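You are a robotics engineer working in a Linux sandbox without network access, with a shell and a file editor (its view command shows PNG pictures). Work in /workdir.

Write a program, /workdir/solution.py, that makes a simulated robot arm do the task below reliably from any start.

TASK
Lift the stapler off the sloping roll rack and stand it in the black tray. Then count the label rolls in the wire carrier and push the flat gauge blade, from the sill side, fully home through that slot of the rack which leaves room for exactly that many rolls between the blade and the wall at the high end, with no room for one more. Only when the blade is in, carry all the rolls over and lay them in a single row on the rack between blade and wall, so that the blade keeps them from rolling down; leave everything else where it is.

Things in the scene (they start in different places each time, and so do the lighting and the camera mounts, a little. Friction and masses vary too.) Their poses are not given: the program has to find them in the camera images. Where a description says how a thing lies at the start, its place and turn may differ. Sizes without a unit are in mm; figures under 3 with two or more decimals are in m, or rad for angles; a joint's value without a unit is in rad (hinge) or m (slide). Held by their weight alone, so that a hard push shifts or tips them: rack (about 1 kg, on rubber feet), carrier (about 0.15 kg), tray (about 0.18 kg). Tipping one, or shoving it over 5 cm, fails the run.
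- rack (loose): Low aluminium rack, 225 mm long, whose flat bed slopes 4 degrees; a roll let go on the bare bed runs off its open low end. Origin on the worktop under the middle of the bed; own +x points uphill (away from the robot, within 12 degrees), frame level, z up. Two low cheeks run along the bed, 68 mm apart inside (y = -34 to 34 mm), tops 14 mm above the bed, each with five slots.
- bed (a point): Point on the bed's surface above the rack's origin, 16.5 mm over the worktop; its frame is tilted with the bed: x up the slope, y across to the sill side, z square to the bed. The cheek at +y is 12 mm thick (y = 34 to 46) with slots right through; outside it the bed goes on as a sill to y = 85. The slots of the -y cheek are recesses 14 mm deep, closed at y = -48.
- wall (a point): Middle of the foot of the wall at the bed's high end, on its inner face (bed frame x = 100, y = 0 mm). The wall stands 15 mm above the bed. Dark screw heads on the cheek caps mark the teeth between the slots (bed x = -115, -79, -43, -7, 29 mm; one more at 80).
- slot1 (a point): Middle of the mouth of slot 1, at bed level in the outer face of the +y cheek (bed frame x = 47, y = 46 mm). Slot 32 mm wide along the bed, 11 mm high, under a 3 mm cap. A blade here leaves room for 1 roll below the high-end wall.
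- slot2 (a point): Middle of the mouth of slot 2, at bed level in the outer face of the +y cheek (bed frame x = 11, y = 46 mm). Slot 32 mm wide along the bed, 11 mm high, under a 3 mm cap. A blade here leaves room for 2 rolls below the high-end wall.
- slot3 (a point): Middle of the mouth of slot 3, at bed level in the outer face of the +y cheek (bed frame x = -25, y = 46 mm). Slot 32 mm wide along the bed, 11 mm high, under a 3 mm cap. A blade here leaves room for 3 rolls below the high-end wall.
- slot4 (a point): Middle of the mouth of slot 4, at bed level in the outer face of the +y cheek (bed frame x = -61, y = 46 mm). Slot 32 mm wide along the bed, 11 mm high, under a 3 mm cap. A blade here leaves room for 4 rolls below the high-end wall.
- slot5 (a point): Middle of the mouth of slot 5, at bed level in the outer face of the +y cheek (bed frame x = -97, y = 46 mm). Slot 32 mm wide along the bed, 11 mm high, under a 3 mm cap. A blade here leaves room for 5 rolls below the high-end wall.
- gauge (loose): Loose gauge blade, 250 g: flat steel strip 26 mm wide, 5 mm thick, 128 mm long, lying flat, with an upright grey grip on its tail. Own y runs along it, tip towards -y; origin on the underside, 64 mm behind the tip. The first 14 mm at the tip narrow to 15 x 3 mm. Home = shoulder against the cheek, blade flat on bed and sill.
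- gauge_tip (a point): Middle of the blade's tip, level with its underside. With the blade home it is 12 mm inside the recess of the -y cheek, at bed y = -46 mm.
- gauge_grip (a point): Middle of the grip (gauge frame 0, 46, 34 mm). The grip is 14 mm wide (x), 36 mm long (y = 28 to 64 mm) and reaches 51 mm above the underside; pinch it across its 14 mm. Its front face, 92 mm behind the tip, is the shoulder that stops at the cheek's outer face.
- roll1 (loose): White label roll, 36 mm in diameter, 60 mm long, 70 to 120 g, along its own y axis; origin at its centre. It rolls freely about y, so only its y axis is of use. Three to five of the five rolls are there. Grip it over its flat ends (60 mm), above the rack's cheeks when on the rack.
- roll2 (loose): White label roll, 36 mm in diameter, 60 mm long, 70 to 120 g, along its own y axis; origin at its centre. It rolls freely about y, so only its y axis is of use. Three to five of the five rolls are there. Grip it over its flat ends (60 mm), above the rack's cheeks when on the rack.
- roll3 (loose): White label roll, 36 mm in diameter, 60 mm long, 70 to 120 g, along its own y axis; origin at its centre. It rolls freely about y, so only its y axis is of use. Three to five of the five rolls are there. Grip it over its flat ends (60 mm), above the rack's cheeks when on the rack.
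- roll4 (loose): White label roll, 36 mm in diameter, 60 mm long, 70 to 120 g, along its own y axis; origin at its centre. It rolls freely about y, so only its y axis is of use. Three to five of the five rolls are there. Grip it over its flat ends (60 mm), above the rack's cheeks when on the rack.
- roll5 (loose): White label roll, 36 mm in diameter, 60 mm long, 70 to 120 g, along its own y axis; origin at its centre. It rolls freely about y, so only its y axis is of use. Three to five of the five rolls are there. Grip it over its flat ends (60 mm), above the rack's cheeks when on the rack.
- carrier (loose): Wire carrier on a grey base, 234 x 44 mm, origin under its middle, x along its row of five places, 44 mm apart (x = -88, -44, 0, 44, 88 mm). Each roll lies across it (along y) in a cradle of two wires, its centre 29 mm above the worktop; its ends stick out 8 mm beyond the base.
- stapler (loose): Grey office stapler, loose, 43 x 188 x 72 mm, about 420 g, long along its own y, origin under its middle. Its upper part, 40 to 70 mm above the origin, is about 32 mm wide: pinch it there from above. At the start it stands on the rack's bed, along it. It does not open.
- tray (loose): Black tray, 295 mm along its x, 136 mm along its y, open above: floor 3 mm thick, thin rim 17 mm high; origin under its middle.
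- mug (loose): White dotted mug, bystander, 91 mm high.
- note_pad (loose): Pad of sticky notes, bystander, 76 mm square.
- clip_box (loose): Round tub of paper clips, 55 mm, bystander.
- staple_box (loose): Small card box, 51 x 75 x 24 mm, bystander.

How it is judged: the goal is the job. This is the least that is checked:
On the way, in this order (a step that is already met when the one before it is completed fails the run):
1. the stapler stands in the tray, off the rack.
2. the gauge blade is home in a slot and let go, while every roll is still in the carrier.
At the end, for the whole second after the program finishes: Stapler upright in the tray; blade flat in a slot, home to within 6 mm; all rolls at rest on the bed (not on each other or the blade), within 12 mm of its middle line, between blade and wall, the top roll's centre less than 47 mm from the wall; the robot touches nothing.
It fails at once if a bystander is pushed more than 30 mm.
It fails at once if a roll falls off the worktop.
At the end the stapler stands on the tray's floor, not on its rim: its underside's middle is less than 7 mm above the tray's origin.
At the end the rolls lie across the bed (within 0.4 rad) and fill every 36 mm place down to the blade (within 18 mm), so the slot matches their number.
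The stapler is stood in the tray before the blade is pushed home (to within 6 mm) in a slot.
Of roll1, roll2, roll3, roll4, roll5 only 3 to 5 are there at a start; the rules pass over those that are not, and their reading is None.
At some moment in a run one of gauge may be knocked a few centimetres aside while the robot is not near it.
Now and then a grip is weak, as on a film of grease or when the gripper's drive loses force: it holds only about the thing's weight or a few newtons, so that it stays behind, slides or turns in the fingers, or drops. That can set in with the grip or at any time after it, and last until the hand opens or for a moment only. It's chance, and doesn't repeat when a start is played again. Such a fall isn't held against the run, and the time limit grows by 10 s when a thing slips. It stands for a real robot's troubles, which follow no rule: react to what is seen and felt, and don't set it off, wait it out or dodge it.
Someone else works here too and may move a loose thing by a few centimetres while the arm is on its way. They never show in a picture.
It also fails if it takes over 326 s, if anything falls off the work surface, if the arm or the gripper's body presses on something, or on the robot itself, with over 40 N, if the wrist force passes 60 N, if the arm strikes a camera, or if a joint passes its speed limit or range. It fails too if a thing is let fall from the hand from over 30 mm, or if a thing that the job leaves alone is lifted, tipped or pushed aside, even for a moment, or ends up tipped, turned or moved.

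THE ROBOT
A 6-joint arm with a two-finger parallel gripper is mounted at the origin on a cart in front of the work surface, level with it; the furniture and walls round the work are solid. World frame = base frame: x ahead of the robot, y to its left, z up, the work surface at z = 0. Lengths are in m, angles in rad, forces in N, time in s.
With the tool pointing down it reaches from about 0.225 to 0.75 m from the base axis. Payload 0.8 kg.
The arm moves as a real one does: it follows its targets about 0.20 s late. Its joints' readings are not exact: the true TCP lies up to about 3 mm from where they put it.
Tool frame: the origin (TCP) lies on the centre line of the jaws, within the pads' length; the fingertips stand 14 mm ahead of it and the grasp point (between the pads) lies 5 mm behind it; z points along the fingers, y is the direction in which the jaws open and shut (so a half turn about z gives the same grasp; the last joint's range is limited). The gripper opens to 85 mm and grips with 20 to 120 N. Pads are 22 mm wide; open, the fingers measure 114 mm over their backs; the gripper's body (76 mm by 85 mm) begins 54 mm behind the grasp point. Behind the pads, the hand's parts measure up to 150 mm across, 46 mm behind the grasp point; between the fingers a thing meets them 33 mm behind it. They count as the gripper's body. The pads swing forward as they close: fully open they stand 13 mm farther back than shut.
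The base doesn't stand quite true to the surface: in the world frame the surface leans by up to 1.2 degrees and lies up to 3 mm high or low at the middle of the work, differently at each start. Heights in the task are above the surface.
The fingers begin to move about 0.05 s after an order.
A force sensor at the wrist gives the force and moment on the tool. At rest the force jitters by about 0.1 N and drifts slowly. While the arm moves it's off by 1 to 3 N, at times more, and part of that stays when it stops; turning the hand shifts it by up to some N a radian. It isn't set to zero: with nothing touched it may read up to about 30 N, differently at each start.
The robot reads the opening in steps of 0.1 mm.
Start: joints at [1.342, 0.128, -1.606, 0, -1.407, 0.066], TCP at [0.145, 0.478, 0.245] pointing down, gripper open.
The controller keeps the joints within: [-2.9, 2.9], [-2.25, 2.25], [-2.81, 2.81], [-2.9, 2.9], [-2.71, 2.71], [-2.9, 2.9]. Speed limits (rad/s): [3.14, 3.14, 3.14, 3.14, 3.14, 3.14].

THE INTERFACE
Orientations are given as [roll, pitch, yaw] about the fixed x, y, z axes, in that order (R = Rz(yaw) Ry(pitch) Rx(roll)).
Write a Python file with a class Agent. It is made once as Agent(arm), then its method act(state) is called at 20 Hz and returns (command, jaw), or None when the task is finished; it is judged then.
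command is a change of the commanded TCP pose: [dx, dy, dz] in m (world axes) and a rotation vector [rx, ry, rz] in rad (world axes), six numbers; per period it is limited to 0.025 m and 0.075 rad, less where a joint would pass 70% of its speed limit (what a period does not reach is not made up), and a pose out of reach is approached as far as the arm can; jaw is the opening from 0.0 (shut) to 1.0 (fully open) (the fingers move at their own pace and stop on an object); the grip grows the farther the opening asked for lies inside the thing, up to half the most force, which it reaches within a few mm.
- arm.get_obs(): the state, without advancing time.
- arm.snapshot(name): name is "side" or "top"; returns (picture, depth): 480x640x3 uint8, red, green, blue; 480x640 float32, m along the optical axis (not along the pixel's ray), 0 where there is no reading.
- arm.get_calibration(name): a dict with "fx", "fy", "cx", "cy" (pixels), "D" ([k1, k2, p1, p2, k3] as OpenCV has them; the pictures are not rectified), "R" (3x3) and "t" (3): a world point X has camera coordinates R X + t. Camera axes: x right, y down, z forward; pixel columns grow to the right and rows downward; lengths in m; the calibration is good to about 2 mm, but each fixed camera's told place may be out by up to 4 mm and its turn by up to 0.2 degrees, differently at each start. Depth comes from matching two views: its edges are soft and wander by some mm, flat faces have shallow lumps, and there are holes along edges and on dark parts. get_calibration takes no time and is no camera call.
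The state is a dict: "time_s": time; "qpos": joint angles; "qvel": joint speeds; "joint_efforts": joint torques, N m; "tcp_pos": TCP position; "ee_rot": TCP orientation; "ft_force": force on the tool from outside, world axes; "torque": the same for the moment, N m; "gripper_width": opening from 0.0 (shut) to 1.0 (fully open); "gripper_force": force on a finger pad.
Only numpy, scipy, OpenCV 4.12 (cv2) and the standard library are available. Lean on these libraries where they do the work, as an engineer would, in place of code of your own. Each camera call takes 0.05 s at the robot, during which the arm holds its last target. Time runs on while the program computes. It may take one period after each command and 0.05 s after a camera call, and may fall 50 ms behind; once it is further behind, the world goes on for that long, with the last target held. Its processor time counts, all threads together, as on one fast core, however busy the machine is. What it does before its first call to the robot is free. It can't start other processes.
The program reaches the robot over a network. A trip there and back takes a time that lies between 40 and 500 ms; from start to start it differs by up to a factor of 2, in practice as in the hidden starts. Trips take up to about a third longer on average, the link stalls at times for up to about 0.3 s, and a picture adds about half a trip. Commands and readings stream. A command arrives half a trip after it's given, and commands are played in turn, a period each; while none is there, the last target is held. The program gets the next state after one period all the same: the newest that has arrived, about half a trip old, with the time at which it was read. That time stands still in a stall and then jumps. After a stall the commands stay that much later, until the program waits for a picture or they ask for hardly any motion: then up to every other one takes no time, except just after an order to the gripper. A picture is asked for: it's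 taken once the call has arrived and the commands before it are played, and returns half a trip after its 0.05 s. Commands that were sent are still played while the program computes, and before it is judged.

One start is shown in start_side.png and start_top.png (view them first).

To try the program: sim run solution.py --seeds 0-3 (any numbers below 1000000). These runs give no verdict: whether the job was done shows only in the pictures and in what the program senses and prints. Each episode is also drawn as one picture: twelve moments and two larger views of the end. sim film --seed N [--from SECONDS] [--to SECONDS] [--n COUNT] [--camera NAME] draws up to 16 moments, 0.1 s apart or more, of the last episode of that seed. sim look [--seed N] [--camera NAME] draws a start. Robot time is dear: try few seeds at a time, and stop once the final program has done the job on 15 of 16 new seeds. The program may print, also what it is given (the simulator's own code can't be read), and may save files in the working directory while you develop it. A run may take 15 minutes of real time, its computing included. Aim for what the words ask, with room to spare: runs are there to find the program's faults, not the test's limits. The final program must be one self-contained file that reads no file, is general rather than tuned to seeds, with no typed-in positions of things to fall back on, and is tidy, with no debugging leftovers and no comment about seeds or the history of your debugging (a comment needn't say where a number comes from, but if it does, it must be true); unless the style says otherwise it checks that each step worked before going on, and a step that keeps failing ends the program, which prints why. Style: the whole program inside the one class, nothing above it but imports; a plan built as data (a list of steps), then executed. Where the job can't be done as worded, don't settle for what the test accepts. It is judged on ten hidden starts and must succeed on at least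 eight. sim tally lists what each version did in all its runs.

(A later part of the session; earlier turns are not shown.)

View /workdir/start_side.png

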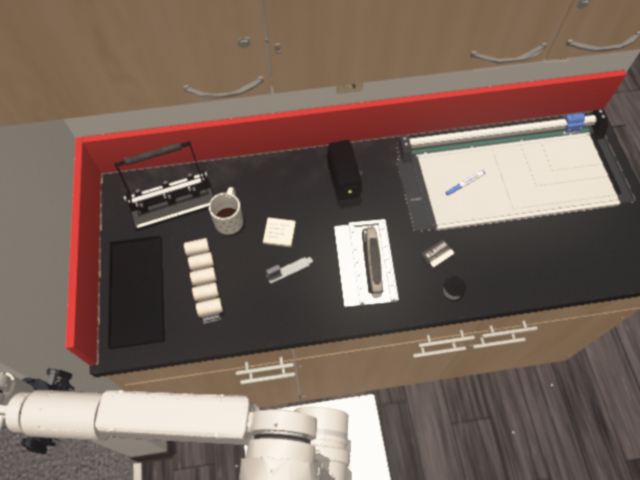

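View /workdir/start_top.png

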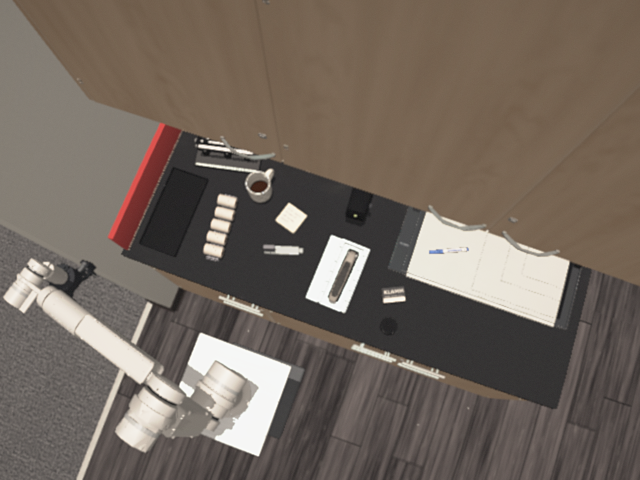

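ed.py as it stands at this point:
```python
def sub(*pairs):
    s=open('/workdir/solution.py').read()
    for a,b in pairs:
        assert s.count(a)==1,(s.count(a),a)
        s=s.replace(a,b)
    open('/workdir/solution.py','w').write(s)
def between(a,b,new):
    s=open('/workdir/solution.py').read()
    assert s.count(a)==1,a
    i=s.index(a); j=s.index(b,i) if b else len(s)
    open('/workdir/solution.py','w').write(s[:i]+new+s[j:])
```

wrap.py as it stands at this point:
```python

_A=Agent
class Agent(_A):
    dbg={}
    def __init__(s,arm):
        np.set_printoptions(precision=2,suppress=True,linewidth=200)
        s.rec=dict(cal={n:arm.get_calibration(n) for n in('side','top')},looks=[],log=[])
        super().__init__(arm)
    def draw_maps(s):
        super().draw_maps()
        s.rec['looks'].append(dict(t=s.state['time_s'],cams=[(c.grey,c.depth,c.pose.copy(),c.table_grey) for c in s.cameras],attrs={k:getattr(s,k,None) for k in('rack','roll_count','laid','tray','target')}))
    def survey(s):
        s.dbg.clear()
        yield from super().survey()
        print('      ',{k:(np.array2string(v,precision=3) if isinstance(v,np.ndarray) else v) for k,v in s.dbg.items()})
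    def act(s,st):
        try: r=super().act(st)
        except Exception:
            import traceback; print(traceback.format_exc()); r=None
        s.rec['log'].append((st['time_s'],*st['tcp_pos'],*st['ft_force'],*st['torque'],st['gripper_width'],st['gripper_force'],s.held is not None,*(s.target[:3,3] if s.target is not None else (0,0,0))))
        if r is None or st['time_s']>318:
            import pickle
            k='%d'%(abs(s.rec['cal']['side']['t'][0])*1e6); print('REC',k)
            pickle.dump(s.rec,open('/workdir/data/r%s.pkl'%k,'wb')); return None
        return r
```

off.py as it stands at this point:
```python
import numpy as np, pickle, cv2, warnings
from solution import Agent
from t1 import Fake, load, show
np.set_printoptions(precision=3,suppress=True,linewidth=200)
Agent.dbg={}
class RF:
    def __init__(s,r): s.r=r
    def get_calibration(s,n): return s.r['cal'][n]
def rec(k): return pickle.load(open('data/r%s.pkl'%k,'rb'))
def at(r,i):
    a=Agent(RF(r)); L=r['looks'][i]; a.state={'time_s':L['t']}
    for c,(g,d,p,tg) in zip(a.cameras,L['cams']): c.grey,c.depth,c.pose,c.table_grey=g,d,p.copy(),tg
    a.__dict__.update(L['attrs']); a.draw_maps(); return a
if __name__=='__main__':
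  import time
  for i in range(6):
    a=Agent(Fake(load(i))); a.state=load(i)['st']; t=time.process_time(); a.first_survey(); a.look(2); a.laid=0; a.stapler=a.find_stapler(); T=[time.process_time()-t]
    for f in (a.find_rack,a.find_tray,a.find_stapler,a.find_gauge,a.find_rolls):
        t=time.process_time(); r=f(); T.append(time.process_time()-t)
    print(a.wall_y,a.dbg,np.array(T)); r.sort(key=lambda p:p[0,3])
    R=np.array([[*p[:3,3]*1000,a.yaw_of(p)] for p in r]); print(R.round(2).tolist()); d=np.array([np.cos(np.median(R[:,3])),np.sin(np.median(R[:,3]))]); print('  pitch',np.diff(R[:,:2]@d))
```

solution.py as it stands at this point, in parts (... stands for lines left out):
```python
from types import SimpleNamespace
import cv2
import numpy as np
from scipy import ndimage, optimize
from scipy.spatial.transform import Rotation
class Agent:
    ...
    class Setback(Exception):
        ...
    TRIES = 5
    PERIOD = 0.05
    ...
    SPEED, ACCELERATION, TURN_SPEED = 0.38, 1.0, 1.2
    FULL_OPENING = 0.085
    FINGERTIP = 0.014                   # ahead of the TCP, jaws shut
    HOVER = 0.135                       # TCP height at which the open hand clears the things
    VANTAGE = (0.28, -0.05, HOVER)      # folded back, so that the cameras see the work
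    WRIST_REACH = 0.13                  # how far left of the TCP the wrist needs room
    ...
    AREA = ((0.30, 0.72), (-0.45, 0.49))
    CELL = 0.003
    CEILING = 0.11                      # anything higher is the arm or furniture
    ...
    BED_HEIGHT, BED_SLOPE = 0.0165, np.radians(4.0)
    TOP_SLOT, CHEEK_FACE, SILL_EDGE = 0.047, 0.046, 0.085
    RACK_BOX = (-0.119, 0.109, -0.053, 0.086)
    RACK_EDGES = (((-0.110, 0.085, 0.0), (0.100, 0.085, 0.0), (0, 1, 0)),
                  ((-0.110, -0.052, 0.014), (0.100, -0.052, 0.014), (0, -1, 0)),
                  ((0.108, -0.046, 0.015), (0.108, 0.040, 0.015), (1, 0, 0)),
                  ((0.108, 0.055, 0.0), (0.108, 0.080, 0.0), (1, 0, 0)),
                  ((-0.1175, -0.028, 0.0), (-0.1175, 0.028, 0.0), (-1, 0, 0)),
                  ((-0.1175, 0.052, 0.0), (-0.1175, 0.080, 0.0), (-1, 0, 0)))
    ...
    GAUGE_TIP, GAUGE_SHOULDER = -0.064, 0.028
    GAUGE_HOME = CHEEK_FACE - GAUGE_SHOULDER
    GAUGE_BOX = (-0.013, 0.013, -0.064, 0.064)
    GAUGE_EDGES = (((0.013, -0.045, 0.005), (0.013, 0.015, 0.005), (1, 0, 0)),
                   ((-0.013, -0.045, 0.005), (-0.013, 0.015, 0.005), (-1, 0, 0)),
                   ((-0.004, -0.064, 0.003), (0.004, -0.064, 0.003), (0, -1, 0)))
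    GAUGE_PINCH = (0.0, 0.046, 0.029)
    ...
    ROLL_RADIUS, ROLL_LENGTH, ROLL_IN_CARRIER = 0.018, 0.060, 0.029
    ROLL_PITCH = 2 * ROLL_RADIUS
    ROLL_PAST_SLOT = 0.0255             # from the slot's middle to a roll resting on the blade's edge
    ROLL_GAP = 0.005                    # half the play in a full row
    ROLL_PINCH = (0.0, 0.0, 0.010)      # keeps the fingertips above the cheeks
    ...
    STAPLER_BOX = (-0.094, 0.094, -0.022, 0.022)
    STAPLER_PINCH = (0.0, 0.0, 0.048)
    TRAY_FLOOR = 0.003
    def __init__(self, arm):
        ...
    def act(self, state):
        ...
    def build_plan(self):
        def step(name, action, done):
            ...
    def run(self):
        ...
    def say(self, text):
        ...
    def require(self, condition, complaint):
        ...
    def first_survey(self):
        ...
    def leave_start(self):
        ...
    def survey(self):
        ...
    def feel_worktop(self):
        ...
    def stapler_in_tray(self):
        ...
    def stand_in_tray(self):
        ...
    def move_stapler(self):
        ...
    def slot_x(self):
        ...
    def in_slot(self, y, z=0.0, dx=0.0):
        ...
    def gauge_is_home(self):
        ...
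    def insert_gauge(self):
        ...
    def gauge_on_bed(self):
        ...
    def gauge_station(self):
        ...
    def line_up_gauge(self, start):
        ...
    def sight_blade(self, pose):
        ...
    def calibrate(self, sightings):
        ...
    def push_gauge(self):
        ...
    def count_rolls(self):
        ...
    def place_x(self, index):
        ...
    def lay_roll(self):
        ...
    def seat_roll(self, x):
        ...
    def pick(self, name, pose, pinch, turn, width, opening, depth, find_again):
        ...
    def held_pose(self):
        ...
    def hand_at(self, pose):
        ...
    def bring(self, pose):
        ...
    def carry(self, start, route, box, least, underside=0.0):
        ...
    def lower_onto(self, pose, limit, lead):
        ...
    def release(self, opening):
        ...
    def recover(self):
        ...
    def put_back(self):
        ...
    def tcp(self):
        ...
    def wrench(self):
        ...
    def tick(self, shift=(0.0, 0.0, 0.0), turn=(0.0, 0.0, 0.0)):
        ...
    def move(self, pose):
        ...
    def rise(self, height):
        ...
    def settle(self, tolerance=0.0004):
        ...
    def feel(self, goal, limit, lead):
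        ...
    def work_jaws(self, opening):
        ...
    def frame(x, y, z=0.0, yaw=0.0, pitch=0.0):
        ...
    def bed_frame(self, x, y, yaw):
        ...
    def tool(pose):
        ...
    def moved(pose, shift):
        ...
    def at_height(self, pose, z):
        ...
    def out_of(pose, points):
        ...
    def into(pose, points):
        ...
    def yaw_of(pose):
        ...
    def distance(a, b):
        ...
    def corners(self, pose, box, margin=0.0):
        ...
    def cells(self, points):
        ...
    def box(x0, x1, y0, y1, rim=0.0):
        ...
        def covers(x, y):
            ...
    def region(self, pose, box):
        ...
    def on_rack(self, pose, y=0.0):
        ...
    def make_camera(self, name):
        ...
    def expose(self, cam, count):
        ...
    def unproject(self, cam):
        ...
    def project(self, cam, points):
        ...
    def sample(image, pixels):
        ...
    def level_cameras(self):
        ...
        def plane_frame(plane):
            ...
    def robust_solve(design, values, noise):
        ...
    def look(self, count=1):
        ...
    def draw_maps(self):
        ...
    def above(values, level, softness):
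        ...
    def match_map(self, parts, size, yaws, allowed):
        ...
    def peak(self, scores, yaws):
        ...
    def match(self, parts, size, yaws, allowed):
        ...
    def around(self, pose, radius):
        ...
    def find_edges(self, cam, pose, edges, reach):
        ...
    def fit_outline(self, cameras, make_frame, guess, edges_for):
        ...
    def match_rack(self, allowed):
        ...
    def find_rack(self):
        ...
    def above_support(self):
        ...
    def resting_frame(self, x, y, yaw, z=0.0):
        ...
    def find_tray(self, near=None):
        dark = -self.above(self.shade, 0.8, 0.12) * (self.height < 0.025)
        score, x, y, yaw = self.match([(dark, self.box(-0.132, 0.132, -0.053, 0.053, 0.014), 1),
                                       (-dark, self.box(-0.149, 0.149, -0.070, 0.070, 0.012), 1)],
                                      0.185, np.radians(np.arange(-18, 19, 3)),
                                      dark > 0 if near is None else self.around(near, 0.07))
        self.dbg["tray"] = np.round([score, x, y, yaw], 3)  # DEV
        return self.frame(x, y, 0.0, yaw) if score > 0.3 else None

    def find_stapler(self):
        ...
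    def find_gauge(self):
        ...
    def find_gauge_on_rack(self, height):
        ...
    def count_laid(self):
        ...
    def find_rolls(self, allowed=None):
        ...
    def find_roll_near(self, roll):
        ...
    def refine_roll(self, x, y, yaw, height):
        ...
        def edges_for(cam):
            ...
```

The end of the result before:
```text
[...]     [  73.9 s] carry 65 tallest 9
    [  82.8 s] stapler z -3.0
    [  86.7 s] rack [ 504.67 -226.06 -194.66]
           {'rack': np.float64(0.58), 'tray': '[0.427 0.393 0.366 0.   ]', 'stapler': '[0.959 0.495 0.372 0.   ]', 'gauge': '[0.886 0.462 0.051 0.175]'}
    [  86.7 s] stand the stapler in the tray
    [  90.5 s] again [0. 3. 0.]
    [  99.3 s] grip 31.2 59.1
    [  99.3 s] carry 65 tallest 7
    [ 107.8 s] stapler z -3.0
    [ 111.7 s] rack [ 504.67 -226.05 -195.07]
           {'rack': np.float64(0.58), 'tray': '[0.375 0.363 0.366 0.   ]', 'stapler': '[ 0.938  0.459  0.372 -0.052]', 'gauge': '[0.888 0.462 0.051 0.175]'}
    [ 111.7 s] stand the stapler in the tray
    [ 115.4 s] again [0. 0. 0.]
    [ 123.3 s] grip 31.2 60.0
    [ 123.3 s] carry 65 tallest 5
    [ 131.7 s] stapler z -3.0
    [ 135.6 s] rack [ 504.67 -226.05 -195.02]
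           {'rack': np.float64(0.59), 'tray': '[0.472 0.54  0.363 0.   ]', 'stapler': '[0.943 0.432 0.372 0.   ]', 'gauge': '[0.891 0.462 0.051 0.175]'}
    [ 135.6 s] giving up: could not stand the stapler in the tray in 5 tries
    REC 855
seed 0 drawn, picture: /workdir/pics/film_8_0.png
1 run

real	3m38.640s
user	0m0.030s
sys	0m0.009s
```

```bash
cd /workdir; rm data/r855.pkl; python3 - <<'E'
from ed import *
sub(("dark > 0 if near is None else self.around(near, 0.07)","self.seen if near is None else self.around(near, 0.07)"))
s=open('wrap.py').read()
s=s.replace("(c.grey,c.depth,","((c.grey[100:400,90:460]*2).astype(np.uint16),(c.depth[100:400,90:460]*2000).astype(np.uint16),").replace("pickle.dump(s.rec,open('/workdir/data/r%s.pkl'%k,'wb'))","import zlib; open('/workdir/data/r%s.pkl'%k,'wb').write(zlib.compress(pickle.dumps(s.rec),1))")
open('wrap.py','w').write(s)
s=open('off.py').read()
s=s.replace("pickle.load(open('data/r%s.pkl'%k,'rb'))","pickle.loads(__import__('zlib').decompress(open('data/r%s.pkl'%k,'rb').read()))").replace("=g,d,p.copy()","=np.pad(g,((100,80),(90,180))).astype(np.float32)/2,np.pad(d,((100,80),(90,180))).astype(np.float32)/2000,p.copy()")
open('off.py','w').write(s)
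E
cat solution.py wrap.py > dev.py; time sim run dev.py --seeds 1-2
```

```text
seed 1: ran (319.75 s, 7.54 s of it while the program computed)
  peaks (forces smoothed over 0.04 s; joint_speed as a share of its limit): {'wrist_N': 7.28, 'joint_speed': 0.37}; upsets: ['gauge knocked at 39.8 s']
  printed:
    [   6.5 s] rack [ 532.47 -238.35  177.86]
           {'rack': np.float64(0.56), 'tray': '[0.879 0.468 0.396 0.   ]', 'stapler': '[ 0.921  0.528 -0.237  0.175]', 'gauge': '[ 0.913  0.468  0.048 -0.349]'}
    [   6.5 s] feel the worktop
    [  18.9 s] worktop -1.3
    [  23.5 s] rack [ 532.47 -238.35  177.86]
           {'rack': np.float64(0.56), 'tray': '[0.878 0.468 0.396 0.   ]', 'stapler': '[ 0.932  0.525 -0.237  0.175]', 'gauge': '[ 0.911  0.468  0.045 -0.349]'}
    [  23.5 s] stand the stapler in the tray
    [  28.5 s] again [ 0.   -3.   -0.04]
    [  62.6 s] setback: the arm does not get any farther
    [  69.3 s] rack [ 532.47 -238.35  177.9 ]
           {'rack': np.float64(0.58), 'tray': '[0.874 0.465 0.396 0.   ]', 'stapler': '[ 0.943  0.528 -0.237  0.148]', 'gauge': '[ 0.936  0.441  0.012 -0.175]'}
    [  69.3 s] stand the stapler in the tray
    [  74.3 s] again [0. 0. 0.]
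    [ 108.5 s] setback: the arm does not get any farther
    [ 115.1 s] rack [ 532.47 -238.35  177.87]
           {'rack': np.float64(0.57), 'tray': '[0.872 0.468 0.396 0.   ]', 'stapler': '[ 0.936  0.525 -0.237  0.175]', 'gauge': '[ 0.905  0.441  0.006 -0.175]'}
    [ 115.1 s] stand the stapler in the tray
    [ 120.0 s] again [-5.97 -2.99 -0.45]
    [ 154.2 s] setback: the arm does not get any farther
    [ 160.9 s] rack [ 532.47 -238.35  177.85]
           {'rack': np.float64(0.57), 'tray': '[0.878 0.468 0.396 0.   ]', 'stapler': '[ 0.863  0.522 -0.237  0.148]', 'gauge': '[ 0.923  0.441  0.009 -0.175]'}
    [ 160.9 s] stand the stapler in the tray
    [ 166.2 s] again [ 2.99 -0.    0.21]
    [ 178.8 s] grip 31.5 57.9
    [ 178.8 s] carry 65 tallest 50
    [ 192.8 s] stapler z 3.9
    [ 198.8 s] rack [ 532.47 -238.36  177.85]
           {'rack': np.float64(0.55), 'tray': '[0.878 0.465 0.396 0.   ]', 'stapler': '[ 0.935  0.471  0.396 -0.052]', 'gauge': '[ 0.93   0.441  0.009 -0.175]'}
    [ 198.8 s] count the rolls
    [ 202.9 s] 4 rolls: the blade goes into slot 4
    [ 206.4 s] rack [ 532.47 -238.36  177.83]
           {'rack': np.float64(0.57), 'tray': '[0.874 0.468 0.396 0.   ]', 'stapler': '[0.935 0.471 0.396 0.   ]', 'gauge': '[ 0.936  0.441  0.009 -0.175]', 'pen': [[0, 0]]}
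    [ 206.4 s] push the gauge home
    [ 212.0 s] again [-0.11  0.39  0.  ]
    [ 246.7 s] setback: the arm does not get any farther
    [ 252.6 s] rack [ 532.47 -238.36  177.81]
           {'rack': np.float64(0.57), 'tray': '[0.871 0.468 0.396 0.   ]', 'stapler': '[0.935 0.471 0.396 0.   ]', 'gauge': '[ 0.926  0.441  0.009 -0.175]', 'pen': [[0, -1]]}
    [ 252.6 s] push the gauge home
    [ 258.3 s] again [-0.12  0.33  0.  ]
    [ 293.0 s] setback: the arm does not get any farther
    [ 298.9 s] rack [ 532.47 -238.36  177.83]
           {'rack': np.float64(0.58), 'tray': '[0.873 0.468 0.396 0.   ]', 'stapler': '[ 0.941  0.471  0.396 -0.052]', 'gauge': '[ 0.939  0.438  0.006 -0.175]', 'pen': [[0, -1]]}
    [ 298.9 s] push the gauge home
    [ 304.6 s] again [-0.14  0.42  0.  ]
    REC 3415
seed 2: ran (146.55 s, 7.72 s of it while the program computed)
  peaks (forces smoothed over 0.04 s; joint_speed as a share of its limit): {'wrist_N': 11.99, 'joint_speed': 0.42}; upsets: ['tray was moved 19 mm at 28.2 s', 'gauge knocked at 80.5 s']
  printed:
    [   4.3 s] rack [ 490.94 -247.82 -163.51]
           {'rack': np.float64(0.63), 'tray': '[0.739 0.492 0.369 0.   ]', 'stapler': '[ 0.95   0.486 -0.246 -0.175]', 'gauge': '[0.929 0.477 0.024 0.   ]'}
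    [   4.3 s] feel the worktop
    [  11.5 s] worktop 1.1
    [  14.3 s] rack [ 490.93 -247.82 -163.53]
           {'rack': np.float64(0.63), 'tray': '[0.736 0.492 0.369 0.   ]', 'stapler': '[ 0.965  0.486 -0.246 -0.175]', 'gauge': '[0.93  0.477 0.024 0.   ]'}
    [  14.3 s] stand the stapler in the tray
    [  17.2 s] again [-2.99 -0.   -0.21]
    [  25.0 s] grip 31.3 57.9
    [  25.0 s] carry 65 tallest 50
    [  35.7 s] stapler z -1.8
    [  39.8 s] rack [ 490.93 -247.82 -163.53]
           {'rack': np.float64(0.63), 'tray': '[0.734 0.507 0.36  0.   ]', 'stapler': '[0.958 0.51  0.366 0.   ]', 'gauge': '[0.934 0.477 0.024 0.   ]'}
    [  39.8 s] count the rolls
    [  39.8 s] 4 rolls: the blade goes into slot 4
    [  41.9 s] rack [ 490.93 -247.82 -163.56]
           {'rack': np.float64(0.63), 'tray': '[0.728 0.507 0.36  0.   ]', 'stapler': '[0.953 0.507 0.366 0.   ]', 'gauge': '[0.935 0.477 0.024 0.   ]', 'pen': [[3, 3]]}
    [  41.9 s] push the gauge home
    [  45.8 s] again [-0.4  -0.49  0.  ]
    [  52.3 s] grip 13.3 59.7
    [  52.3 s] carry 22 tallest 5
    [  54.6 s] blade side [0.2  2.09] yaw -0.0053 h -1.4
    [  54.6 s] blade top [-0.12  2.25] yaw -0.0087 h -1.0
    [  56.6 s] blade side [ 2.78 -0.72] yaw -0.0157 h -1.2
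    [  56.6 s] blade top [ 3.63 -0.33] yaw -0.0130 h -4.9
    [  56.6 s] calib [ 4.24  5.55  4.5   5.83 -5.95] res [-0.48 -0.41  0.09 -0.29  0.48  0.41 -0.09  0.29]
    [  56.6 s] rack [ 486.71 -253.64 -163.23]
    [  60.8 s] sill [-61.   118.     1.07] namespace(position=array([ 0.45, -0.08,  0.04]), force=array([-0.21,  0.14,  2.05]), torque=array([-0.11,  0.11, -0.04]))
    [  76.0 s] push [-61.    18.87   3.57] namespace(position=array([ 0.44, -0.17,  0.04]), force=array([0.23, 4.25, 0.87]), torque=array([ 0.88, -0.12,  0.06]))
    [  77.6 s] gauge down [-61.    19.17   1.32]
    [  81.6 s] rack [ 486.6  -253.45 -163.88]
           {'rack': np.float64(0.63), 'tray': '[0.741 0.504 0.354 0.   ]', 'stapler': '[0.962 0.504 0.36  0.   ]', 'gauge': '[ 0.665  0.408  0.207 -1.745]', 'grip': '[ 0.886  0.438 -0.177 -0.164]', 'pen': [[3, 3]]}
    [  81.6 s] gauge off home 3.5 3.5
    [  81.6 s] lay roll 1
    [  85.4 s] again [-0.8   1.25  0.  ]
    [  90.6 s] grip 58.2 61.4
    [  90.6 s] carry 79 tallest 46
    [  93.5 s] rack [ 486.63 -253.44 -164.87]
    [  99.9 s] seat 2.1 namespace(position=array([ 0.45, -0.25,  0.04]), force=array([-1.21,  0.98,  4.75]), torque=array([0.1 , 0.15, 0.  ]))
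    [ 103.1 s] rack [ 486.6  -253.46 -163.93]
           {'rack': np.float64(0.63), 'tray': '[0.735 0.504 0.354 0.   ]', 'stapler': '[0.959 0.501 0.36  0.   ]', 'gauge': '[ 0.728  0.438  0.204 -1.745]', 'pen': [[35, 38], [3, 4]]}
    [ 103.1 s] gauge off home -62.1 429.9
    [ 103.1 s] push the gauge home
    [ 106.6 s] again [-3.2   0.94  0.  ]
    [ 110.0 s] setback: the fingers met something on the way to the gauge
    [ 113.5 s] rack [ 486.6  -253.46 -163.94]
           {'rack': np.float64(0.63), 'tray': '[0.732 0.504 0.354 0.   ]', 'stapler': '[0.95  0.504 0.36  0.   ]', 'gauge': '[ 0.723  0.438  0.204 -1.745]', 'pen': [[37, 38], [5, 4]]}
    [ 113.5 s] push the gauge home
    [ 117.0 s] again [-3.21  0.9   0.  ]
    [ 120.2 s] setback: the fingers met something on the way to the gauge
    [ 123.5 s] rack [ 486.6  -253.46 -163.96]
           {'rack': np.float64(0.63), 'tray': '[0.742 0.504 0.354 0.   ]', 'stapler': '[0.96  0.504 0.36  0.   ]', 'gauge': '[ 0.734  0.435  0.204 -1.745]', 'pen': [[36, 38], [3, 3]]}
    [ 123.5 s] push the gauge home
    [ 127.0 s] again [-3.23  0.95  0.  ]
    [ 130.3 s] setback: the fingers met something on the way to the gauge
    [ 133.6 s] rack [ 486.6  -253.46 -163.93]
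           {'rack': np.float64(0.63), 'tray': '[0.739 0.504 0.354 0.   ]', 'stapler': '[0.955 0.504 0.36  0.   ]', 'gauge': '[ 0.724  0.438  0.204 -1.745]', 'pen': [[36, 38], [5, 5]]}
    [ 133.6 s] push the gauge home
    [ 137.0 s] again [-3.29  0.94  0.  ]
    [ 140.3 s] setback: the fingers met something on the way to the gauge
    [ 143.8 s] rack [ 486.6  -253.46 -163.93]
           {'rack': np.float64(0.63), 'tray': '[0.732 0.504 0.354 0.   ]', 'stapler': '[0.959 0.504 0.36  0.   ]', 'gauge': '[ 0.721  0.438  0.204 -1.745]', 'pen': [[36, 38], [4, 4]]}
    [ 143.8 s] giving up: could not push the gauge home in 5 tries
    REC 11844
seed 1 drawn, picture: /workdir/pics/film_10_1.png
seed 2 drawn, picture: /workdir/pics/film_10_2.png
2 run

real	6m43.907s
user	0m0.029s
sys	0m0.005s
```

```bash
cd /workdir; cat > t4.py <<'E'
from off import *
import sys
r=rec(sys.argv[1]); L=np.array(r['log'],float); t0,t1,st=float(sys.argv[2]),float(sys.argv[3]),int(sys.argv[4])
np.set_printoptions(precision=2)
for l in L[(L[:,0]>t0)&(L[:,0]<t1)][::st]: print('%.2f'%l[0],l[1:4]*1000,l[13:]*1000,l[4:7],l[7:10],'w %.1f f %.1f'%(l[10]*85,l[11]))
E
python3 t4.py 3415 28 45 3
```

View /workdir/pics/film_10_2.png

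```text
28.03 [ 524.28 -147.27  144.33] [ 521.74 -147.59  145.  ] [-2.56 -5.56 -2.31] [-0.02  0.04 -0.1 ] w 85.0 f 0.0
28.18 [ 524.28 -147.27  144.33] [ 521.74 -147.59  145.  ] [-2.51 -5.65 -2.35] [-0.03  0.03 -0.1 ] w 85.0 f 0.0
28.32 [ 524.29 -147.28  144.33] [ 521.74 -147.59  145.  ] [-2.55 -5.58 -2.36] [-0.03  0.04 -0.08] w 85.0 f 0.0
28.48 [ 524.28 -147.28  144.33] [ 521.7  -148.72  144.73] [-2.65 -5.57 -2.32] [-0.02  0.05 -0.09] w 85.0 f 0.0
29.09 [ 524.28 -147.27  144.33] [ 521.16 -164.63  141.  ] [-2.54 -5.54 -2.35] [-0.01  0.03 -0.08] w 85.0 f 0.0
29.25 [ 523.96 -149.49  143.94] [ 520.19 -192.86  134.39] [-3.29 -4.39 -2.72] [ 0.02  0.05 -0.09] w 85.0 f 0.0
29.40 [ 524.17 -163.19  140.93] [ 519.23 -221.09  127.77] [-2.68 -3.05 -2.37] [ 0.01  0.04 -0.1 ] w 85.0 f 0.0
29.54 [ 522.79 -186.66  134.91] [ 518.69 -237.01  124.04] [-2.68 -4.95 -3.86] [-0.01  0.05 -0.08] w 85.0 f 0.0
29.69 [ 521.46 -213.66  128.54] [ 518.65 -238.14  120.03] [-2.09 -5.32 -3.48] [-0.06  0.08 -0.11] w 85.0 f 0.0
29.85 [ 520.42 -232.11  124.19] [ 518.65 -238.14  109.78] [-2.09 -5.96 -2.28] [-0.07  0.1  -0.1 ] w 85.0 f 0.0
30.00 [ 521.34 -236.92  120.93] [ 518.65 -238.14  108.78] [-1.89 -5.28 -2.23] [-0.02  0.07 -0.09] w 85.0 f 0.0
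30.14 [ 521.3  -237.29  113.25] [ 518.65 -238.14  108.78] [-2.53 -5.27 -2.71] [-0.02  0.09 -0.08] w 85.0 f 0.0
30.28 [ 520.72 -237.24  109.16] [ 518.65 -238.14  108.78] [-2.68 -5.3  -2.52] [-0.04  0.09 -0.1 ] w 85.0 f 0.0
30.43 [ 520.85 -237.55  108.67] [ 518.65 -238.14  108.78] [-2.37 -5.28 -2.32] [-0.03  0.1  -0.09] w 85.0 f 0.0
30.59 [ 520.73 -237.71  108.45] [ 518.65 -238.14  108.78] [-2.53 -5.22 -2.36] [-0.04  0.08 -0.08] w 85.0 f 0.0
30.75 [ 520.64 -237.78  108.31] [ 518.65 -238.14  108.78] [-2.85 -5.08 -2.41] [-0.03  0.09 -0.07] w 85.0 f 0.0
30.90 [ 520.59 -237.8   108.25] [ 518.65 -238.14  108.78] [-2.66 -5.19 -2.34] [-0.04  0.1  -0.1 ] w 85.0 f 0.0
31.04 [ 520.58 -237.8   108.22] [ 518.65 -238.14  108.78] [-2.7  -5.18 -2.38] [-0.03  0.07 -0.1 ] w 85.0 f 0.0
31.19 [ 520.58 -237.79  108.21] [ 518.65 -238.14  108.78] [-2.55 -5.18 -2.51] [-0.02  0.08 -0.09] w 85.0 f 0.0
31.34 [ 520.58 -237.8   108.21] [ 518.65 -238.14  108.78] [-2.68 -5.16 -2.3 ] [-0.02  0.08 -0.1 ] w 85.0 f 0.0
31.50 [ 520.57 -237.8   108.19] [ 518.65 -238.14  108.78] [-2.76 -5.21 -2.26] [-0.02  0.09 -0.09] w 85.0 f 0.0
31.65 [ 520.57 -237.79  108.19] [ 518.65 -238.14  108.78] [-2.73 -5.07 -2.24] [-0.02  0.08 -0.08] w 85.0 f 0.0
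31.80 [ 520.57 -237.79  108.21] [ 518.65 -238.14  108.78] [-2.67 -5.13 -2.41] [-0.03  0.08 -0.09] w 85.0 f 0.0
31.93 [ 520.57 -237.79  108.2 ] [ 518.65 -238.14  108.78] [-2.59 -5.17 -2.36] [-0.03  0.09 -0.09] w 85.0 f 0.0
32.10 [ 520.57 -237.79  108.2 ] [ 518.65 -238.14  108.78] [-2.73 -5.21 -2.53] [-0.02  0.09 -0.07] w 85.0 f 0.0
32.24 [ 520.57 -237.79  108.19] [ 518.65 -238.14  108.78] [-2.65 -5.27 -2.32] [-0.05  0.08 -0.11] w 85.0 f 0.0
32.39 [ 520.57 -237.8   108.2 ] [ 518.65 -238.14  108.78] [-2.59 -5.19 -2.37] [-0.01  0.09 -0.08] w 85.0 f 0.0
32.55 [ 520.57 -237.79  108.2 ] [ 518.65 -238.14  108.78] [-2.79 -5.17 -2.3 ] [-0.02  0.09 -0.09] w 85.0 f 0.0
32.69 [ 520.57 -237.79  108.2 ] [ 518.73 -238.13  107.58] [-2.79 -5.29 -2.37] [-0.03  0.09 -0.1 ] w 85.0 f 0.0
32.85 [ 520.57 -237.8   108.19] [ 518.83 -238.11  106.2 ] [-2.79 -5.22 -2.22] [-0.01  0.08 -0.09] w 85.0 f 0.0
32.99 [ 520.65 -237.83  107.41] [ 518.88 -238.1   105.42] [-3.29 -5.05 -1.84] [-0.03  0.07 -0.1 ] w 85.0 f 0.0
33.15 [ 520.59 -237.82  105.95] [ 518.98 -238.08  103.96] [-3.15 -5.23 -2.28] [-0.04  0.09 -0.11] w 85.0 f 0.0
33.29 [ 520.71 -237.83  105.15] [ 519.04 -238.07  103.16] [-2.58 -5.51 -1.97] [-0.02  0.08 -0.09] w 85.0 f 0.0
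33.44 [ 520.73 -237.85  103.88] [ 519.12 -238.06  101.9 ] [-2.81 -5.3  -2.34] [-0.04  0.09 -0.1 ] w 85.0 f 0.0
33.60 [ 520.77 -237.87  102.8 ] [ 519.2  -238.04  100.82] [-3.17 -5.34 -2.42] [-0.04  0.08 -0.08] w 85.0 f 0.0
33.73 [ 520.82 -237.91  101.81] [ 519.27 -238.03   99.83] [-3.05 -5.39 -2.39] [-0.02  0.08 -0.09] w 85.0 f 0.0
33.89 [ 520.85 -237.93  100.61] [ 519.35 -238.02   98.64] [-2.85 -5.58 -2.34] [-0.03  0.1  -0.09] w 85.0 f 0.0
34.04 [ 520.92 -237.92   99.57] [ 519.42 -238.     97.59] [-2.92 -5.85 -2.64] [-0.05  0.08 -0.11] w 85.0 f 0.0
34.19 [ 520.94 -237.94   98.41] [ 519.5  -237.99   96.44] [-3.01 -5.61 -2.49] [-0.02  0.08 -0.1 ] w 85.0 f 0.0
34.34 [ 521.03 -237.86   97.36] [ 519.57 -237.98   95.38] [-3.04 -5.84 -2.3 ] [-0.03  0.08 -0.1 ] w 85.0 f 0.0
34.50 [ 521.16 -237.73   96.19] [ 519.65 -237.96   94.21] [-2.5  -5.49 -2.12] [-0.02  0.09 -0.11] w 85.0 f 0.0
34.65 [ 521.23 -237.66   95.09] [ 519.73 -237.95   93.11] [-2.76 -5.55 -1.83] [-0.04  0.07 -0.08] w 85.0 f 0.0
34.79 [ 521.31 -237.6    94.03] [ 519.8  -237.93   92.06] [-2.93 -5.66 -2.27] [-0.02  0.09 -0.1 ] w 85.0 f 0.0
34.94 [ 521.36 -237.59   92.93] [ 519.88 -237.92   90.95] [-2.66 -5.73 -2.16] [-0.03  0.08 -0.09] w 85.0 f 0.0
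35.10 [ 521.42 -237.59   91.8 ] [ 519.95 -237.91   89.82] [-2.53 -5.46 -1.84] [-0.04  0.08 -0.1 ] w 85.0 f 0.0
35.24 [ 521.47 -237.6    90.73] [ 520.03 -237.89   88.75] [-3.06 -5.46 -2.31] [-0.04  0.1  -0.1 ] w 85.0 f 0.0
35.39 [ 521.51 -237.58   89.63] [ 520.1  -237.88   87.65] [-2.67 -5.18 -2.46] [-0.03  0.08 -0.11] w 85.0 f 0.0
35.54 [ 521.59 -237.54   88.52] [ 520.18 -237.87   86.55] [-2.52 -5.5  -2.32] [-0.03  0.08 -0.11] w 85.0 f 0.0
35.69 [ 521.64 -237.54   87.45] [ 520.25 -237.85   85.48] [-2.65 -5.49 -1.88] [-0.04  0.08 -0.1 ] w 85.0 f 0.0
35.85 [ 521.69 -237.53   86.27] [ 520.33 -237.84   84.3 ] [-2.74 -5.07 -2.33] [-0.02  0.08 -0.08] w 85.0 f 0.0
35.99 [ 521.75 -237.53   85.25] [ 520.4  -237.83   83.29] [-3.1 -5.6 -1.7] [-0.02  0.09 -0.11] w 85.0 f 0.0
36.13 [ 521.8  -237.49   84.15] [ 520.48 -237.81   82.18] [-2.8  -5.44 -2.24] [-0.02  0.09 -0.11] w 85.0 f 0.0
36.29 [ 521.87 -237.47   83.02] [ 520.56 -237.8    81.06] [-2.75 -5.04 -2.15] [-0.03  0.07 -0.1 ] w 85.0 f 0.0
36.43 [ 521.92 -237.48   81.98] [ 520.63 -237.79   80.01] [-2.71 -5.87 -2.32] [-0.02  0.07 -0.1 ] w 85.0 f 0.0
36.60 [ 521.97 -237.47   80.75] [ 520.71 -237.77   78.78] [-3.02 -5.62 -2.31] [-0.03  0.07 -0.1 ] w 85.0 f 0.0
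36.75 [ 522.04 -237.46   79.67] [ 520.79 -237.76   77.7 ] [-2.7  -5.57 -2.06] [-0.01  0.09 -0.1 ] w 85.0 f 0.0
36.90 [ 522.1  -237.42   78.52] [ 520.87 -237.74   76.56] [-3.12 -5.8  -2.33] [-0.04  0.09 -0.11] w 85.0 f 0.0
37.04 [ 522.15 -237.41   77.47] [ 520.94 -237.73   75.51] [-2.91 -5.85 -2.15] [-0.03  0.08 -0.1 ] w 85.0 f 0.0
37.20 [ 522.21 -237.41   76.33] [ 521.02 -237.72   74.37] [-2.54 -5.34 -2.52] [-0.03  0.08 -0.1 ] w 85.0 f 0.0
37.33 [ 522.25 -237.41   75.33] [ 521.09 -237.7    73.37] [-2.89 -5.13 -2.29] [-0.02  0.08 -0.1 ] w 85.0 f 0.0
37.50 [ 522.32 -237.39   74.1 ] [ 521.17 -237.69   72.15] [-2.47 -5.05 -2.29] [-0.04  0.08 -0.09] w 85.0 f 0.0
37.65 [ 522.38 -237.35   73.02] [ 521.24 -237.68   71.06] [-2.46 -5.34 -2.39] [-0.03  0.08 -0.09] w 85.0 f 0.0
37.80 [ 522.43 -237.35   71.9 ] [ 521.32 -237.66   69.94] [-2.71 -5.23 -2.13] [-0.03  0.09 -0.1 ] w 85.0 f 0.0
37.94 [ 522.48 -237.35   70.83] [ 521.4  -237.65   68.88] [-3.12 -5.06 -1.99] [-0.03  0.07 -0.1 ] w 85.0 f 0.0
38.09 [ 522.54 -237.34   69.71] [ 521.47 -237.63   67.76] [-3.05 -5.33 -2.44] [-0.04  0.09 -0.08] w 85.0 f 0.0
38.25 [ 522.6  -237.3    68.57] [ 521.55 -237.62   66.62] [-2.19 -5.45 -2.42] [-0.01  0.09 -0.09] w 85.0 f 0.0
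38.40 [ 522.66 -237.29   67.46] [ 521.63 -237.61   65.51] [-2.6  -5.66 -2.38] [-0.02  0.08 -0.1 ] w 85.0 f 0.0
38.54 [ 522.71 -237.29   66.43] [ 521.7  -237.59   64.48] [-2.16 -5.19 -2.35] [-0.02  0.08 -0.11] w 85.0 f 0.0
38.70 [ 522.76 -237.29   65.26] [ 521.74 -237.59   63.89] [-2.72 -5.36 -1.96] [-0.01  0.07 -0.1 ] w 85.0 f 0.0
38.84 [ 522.83 -237.26   64.25] [ 521.74 -237.59   63.89] [-2.81 -5.63 -2.25] [-0.03  0.07 -0.11] w 85.0 f 0.0
38.99 [ 522.82 -237.24   63.46] [ 521.74 -237.59   63.89] [-2.74 -5.51 -2.16] [-0.03  0.08 -0.09] w 85.0 f 0.0
39.15 [ 522.88 -237.25   63.32] [ 521.74 -237.59   63.89] [-2.67 -5.38 -2.1 ] [-0.03  0.09 -0.09] w 85.0 f 0.0
39.28 [ 522.89 -237.25   63.3 ] [ 521.74 -237.59   63.89] [-2.8  -5.33 -2.13] [-0.03  0.08 -0.1 ] w 85.0 f 0.0
39.44 [ 522.89 -237.24   63.29] [ 521.74 -237.59   63.89] [-2.64 -5.33 -2.14] [-0.04  0.08 -0.09] w 85.0 f 0.0
39.59 [ 522.88 -237.25   63.29] [ 521.74 -237.59   63.89] [-2.64 -5.25 -2.06] [-0.01  0.09 -0.1 ] w 85.0 f 0.0
39.74 [ 522.89 -237.25   63.29] [ 521.74 -237.59   63.89] [-2.75 -5.37 -2.13] [-0.02  0.09 -0.11] w 85.0 f 0.0
39.85 [ 522.88 -237.24   63.28] [ 521.74 -237.59   63.89] [-2.6  -5.32 -2.22] [-0.02  0.07 -0.09] w 85.0 f 0.0
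40.03 [ 522.89 -237.24   63.29] [ 521.74 -237.59   63.89] [-2.58 -5.35 -2.06] [-0.02  0.09 -0.1 ] w 85.0 f 0.0
40.19 [ 522.89 -237.25   63.29] [ 521.74 -237.59   63.89] [-2.64 -5.47 -2.14] [-0.02  0.08 -0.09] w 85.0 f 0.0
40.35 [ 522.89 -237.24   63.29] [ 521.74 -237.59   63.89] [-2.73 -5.46 -2.13] [-0.02  0.09 -0.1 ] w 85.0 f 0.0
40.50 [ 522.88 -237.24   63.28] [ 521.74 -237.59   63.89] [-2.67 -5.38 -2.05] [-0.03  0.08 -0.07] w 85.0 f 0.0
40.64 [ 522.89 -237.24   63.28] [ 521.74 -237.59   63.89] [-2.61 -5.31 -2.18] [-0.04  0.07 -0.1 ] w 85.0 f 0.0
40.79 [ 522.88 -237.24   63.29] [ 521.74 -237.59   63.89] [-2.67 -5.32 -2.18] [-0.02  0.08 -0.09] w 85.0 f 0.0
40.94 [ 522.88 -237.25   63.29] [ 521.74 -237.59   63.89] [-2.74 -5.39 -2.05] [-0.03  0.07 -0.1 ] w 85.0 f 0.0
41.09 [ 522.88 -237.24   63.28] [ 521.74 -237.59   63.89] [-2.55 -5.18 -2.23] [-0.02  0.08 -0.1 ] w 85.0 f 0.0
41.24 [ 522.88 -237.25   63.28] [ 521.74 -237.59   63.89] [-2.75 -5.4  -2.27] [-0.04  0.09 -0.1 ] w 85.0 f 0.0
41.40 [ 522.88 -237.24   63.28] [ 521.74 -237.59   63.89] [-2.8  -5.32 -2.12] [-0.02  0.07 -0.11] w 85.0 f 0.0
41.55 [ 522.89 -237.24   63.28] [ 521.74 -237.59   63.89] [-2.78 -5.27 -1.97] [-0.03  0.08 -0.1 ] w 85.0 f 0.0
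41.69 [ 522.89 -237.25   63.29] [ 521.74 -237.59   63.89] [-2.83 -5.32 -2.05] [-0.03  0.09 -0.09] w 85.0 f 0.0
41.85 [ 522.89 -237.24   63.29] [ 521.74 -237.59   63.89] [-2.72 -5.2  -2.15] [-0.02  0.08 -0.1 ] w 85.0 f 0.0
42.00 [ 522.89 -237.24   63.29] [ 521.74 -237.59   63.89] [-2.72 -5.37 -1.99] [-0.03  0.09 -0.08] w 85.0 f 0.0
42.14 [ 522.89 -237.24   63.28] [ 521.74 -237.59   63.89] [-2.84 -5.36 -1.95] [-0.02  0.08 -0.1 ] w 85.0 f 0.0
42.30 [ 522.89 -237.24   63.29] [ 521.74 -237.59   63.89] [-2.63 -5.32 -2.22] [-0.02  0.08 -0.08] w 85.0 f 0.0
42.44 [ 522.89 -237.25   63.29] [ 521.74 -237.59   63.89] [-2.88 -5.33 -2.03] [-0.03  0.08 -0.09] w 85.0 f 0.0
42.60 [ 522.89 -237.25   63.28] [ 521.74 -237.59   63.89] [-2.8  -5.29 -2.22] [-0.04  0.08 -0.09] w 85.0 f 0.0
42.75 [ 522.88 -237.24   63.28] [ 521.74 -237.59   63.89] [-2.74 -5.39 -2.08] [-0.02  0.1  -0.1 ] w 85.0 f 0.0
42.90 [ 522.88 -237.25   63.28] [ 521.74 -237.59   63.89] [-2.71 -5.3  -2.18] [-0.03  0.07 -0.11] w 85.0 f 0.0
43.05 [ 522.88 -237.25   63.28] [ 521.74 -237.59   63.89] [-2.8  -5.43 -2.11] [-0.03  0.1  -0.1 ] w 85.0 f 0.0
43.20 [ 522.89 -237.25   63.29] [ 521.74 -237.59   63.89] [-2.68 -5.28 -2.19] [-0.02  0.08 -0.09] w 85.0 f 0.0
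43.34 [ 522.88 -237.25   63.28] [ 521.74 -237.59   63.89] [-2.78 -5.21 -2.09] [-0.01  0.08 -0.09] w 85.0 f 0.0
43.50 [ 522.89 -237.25   63.28] [ 521.74 -237.59   63.89] [-2.74 -5.36 -2.09] [-0.03  0.07 -0.1 ] w 85.0 f 0.0
43.65 [ 522.89 -237.24   63.29] [ 521.74 -237.59   63.89] [-2.7  -5.3  -2.12] [-0.04  0.08 -0.09] w 85.0 f 0.0
43.79 [ 522.88 -237.25   63.29] [ 521.74 -237.59   63.89] [-2.6  -5.34 -2.19] [-0.02  0.07 -0.09] w 85.0 f 0.0
43.95 [ 522.88 -237.25   63.28] [ 521.74 -237.59   63.89] [-2.58 -5.43 -2.17] [-0.02  0.08 -0.09] w 85.0 f 0.0
44.09 [ 522.89 -237.25   63.29] [ 521.74 -237.59   63.89] [-2.78 -5.29 -2.04] [-0.03  0.06 -0.11] w 85.0 f 0.0
44.24 [ 522.88 -237.25   63.28] [ 521.74 -237.59   63.89] [-2.73 -5.3  -2.02] [-0.01  0.08 -0.08] w 85.0 f 0.0
44.40 [ 522.88 -237.25   63.28] [ 521.74 -237.59   63.89] [-2.76 -5.31 -2.08] [-0.02  0.09 -0.11] w 85.0 f 0.0
44.54 [ 522.89 -237.24   63.29] [ 521.74 -237.59   63.89] [-2.82 -5.28 -2.08] [-0.03  0.06 -0.09] w 85.0 f 0.0
44.70 [ 522.89 -237.24   63.29] [ 521.74 -237.59   63.89] [-2.71 -5.35 -2.2 ] [-0.03  0.09 -0.09] w 85.0 f 0.0
44.85 [ 522.89 -237.25   63.28] [ 521.74 -237.59   63.89] [-2.76 -5.41 -2.19] [-0.04  0.09 -0.09] w 85.0 f 0.0
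44.99 [ 522.89 -237.25   63.28] [ 521.74 -237.59   63.89] [-2.93 -5.42 -2.18] [-0.02  0.08 -0.08] w 85.0 f 0.0
```

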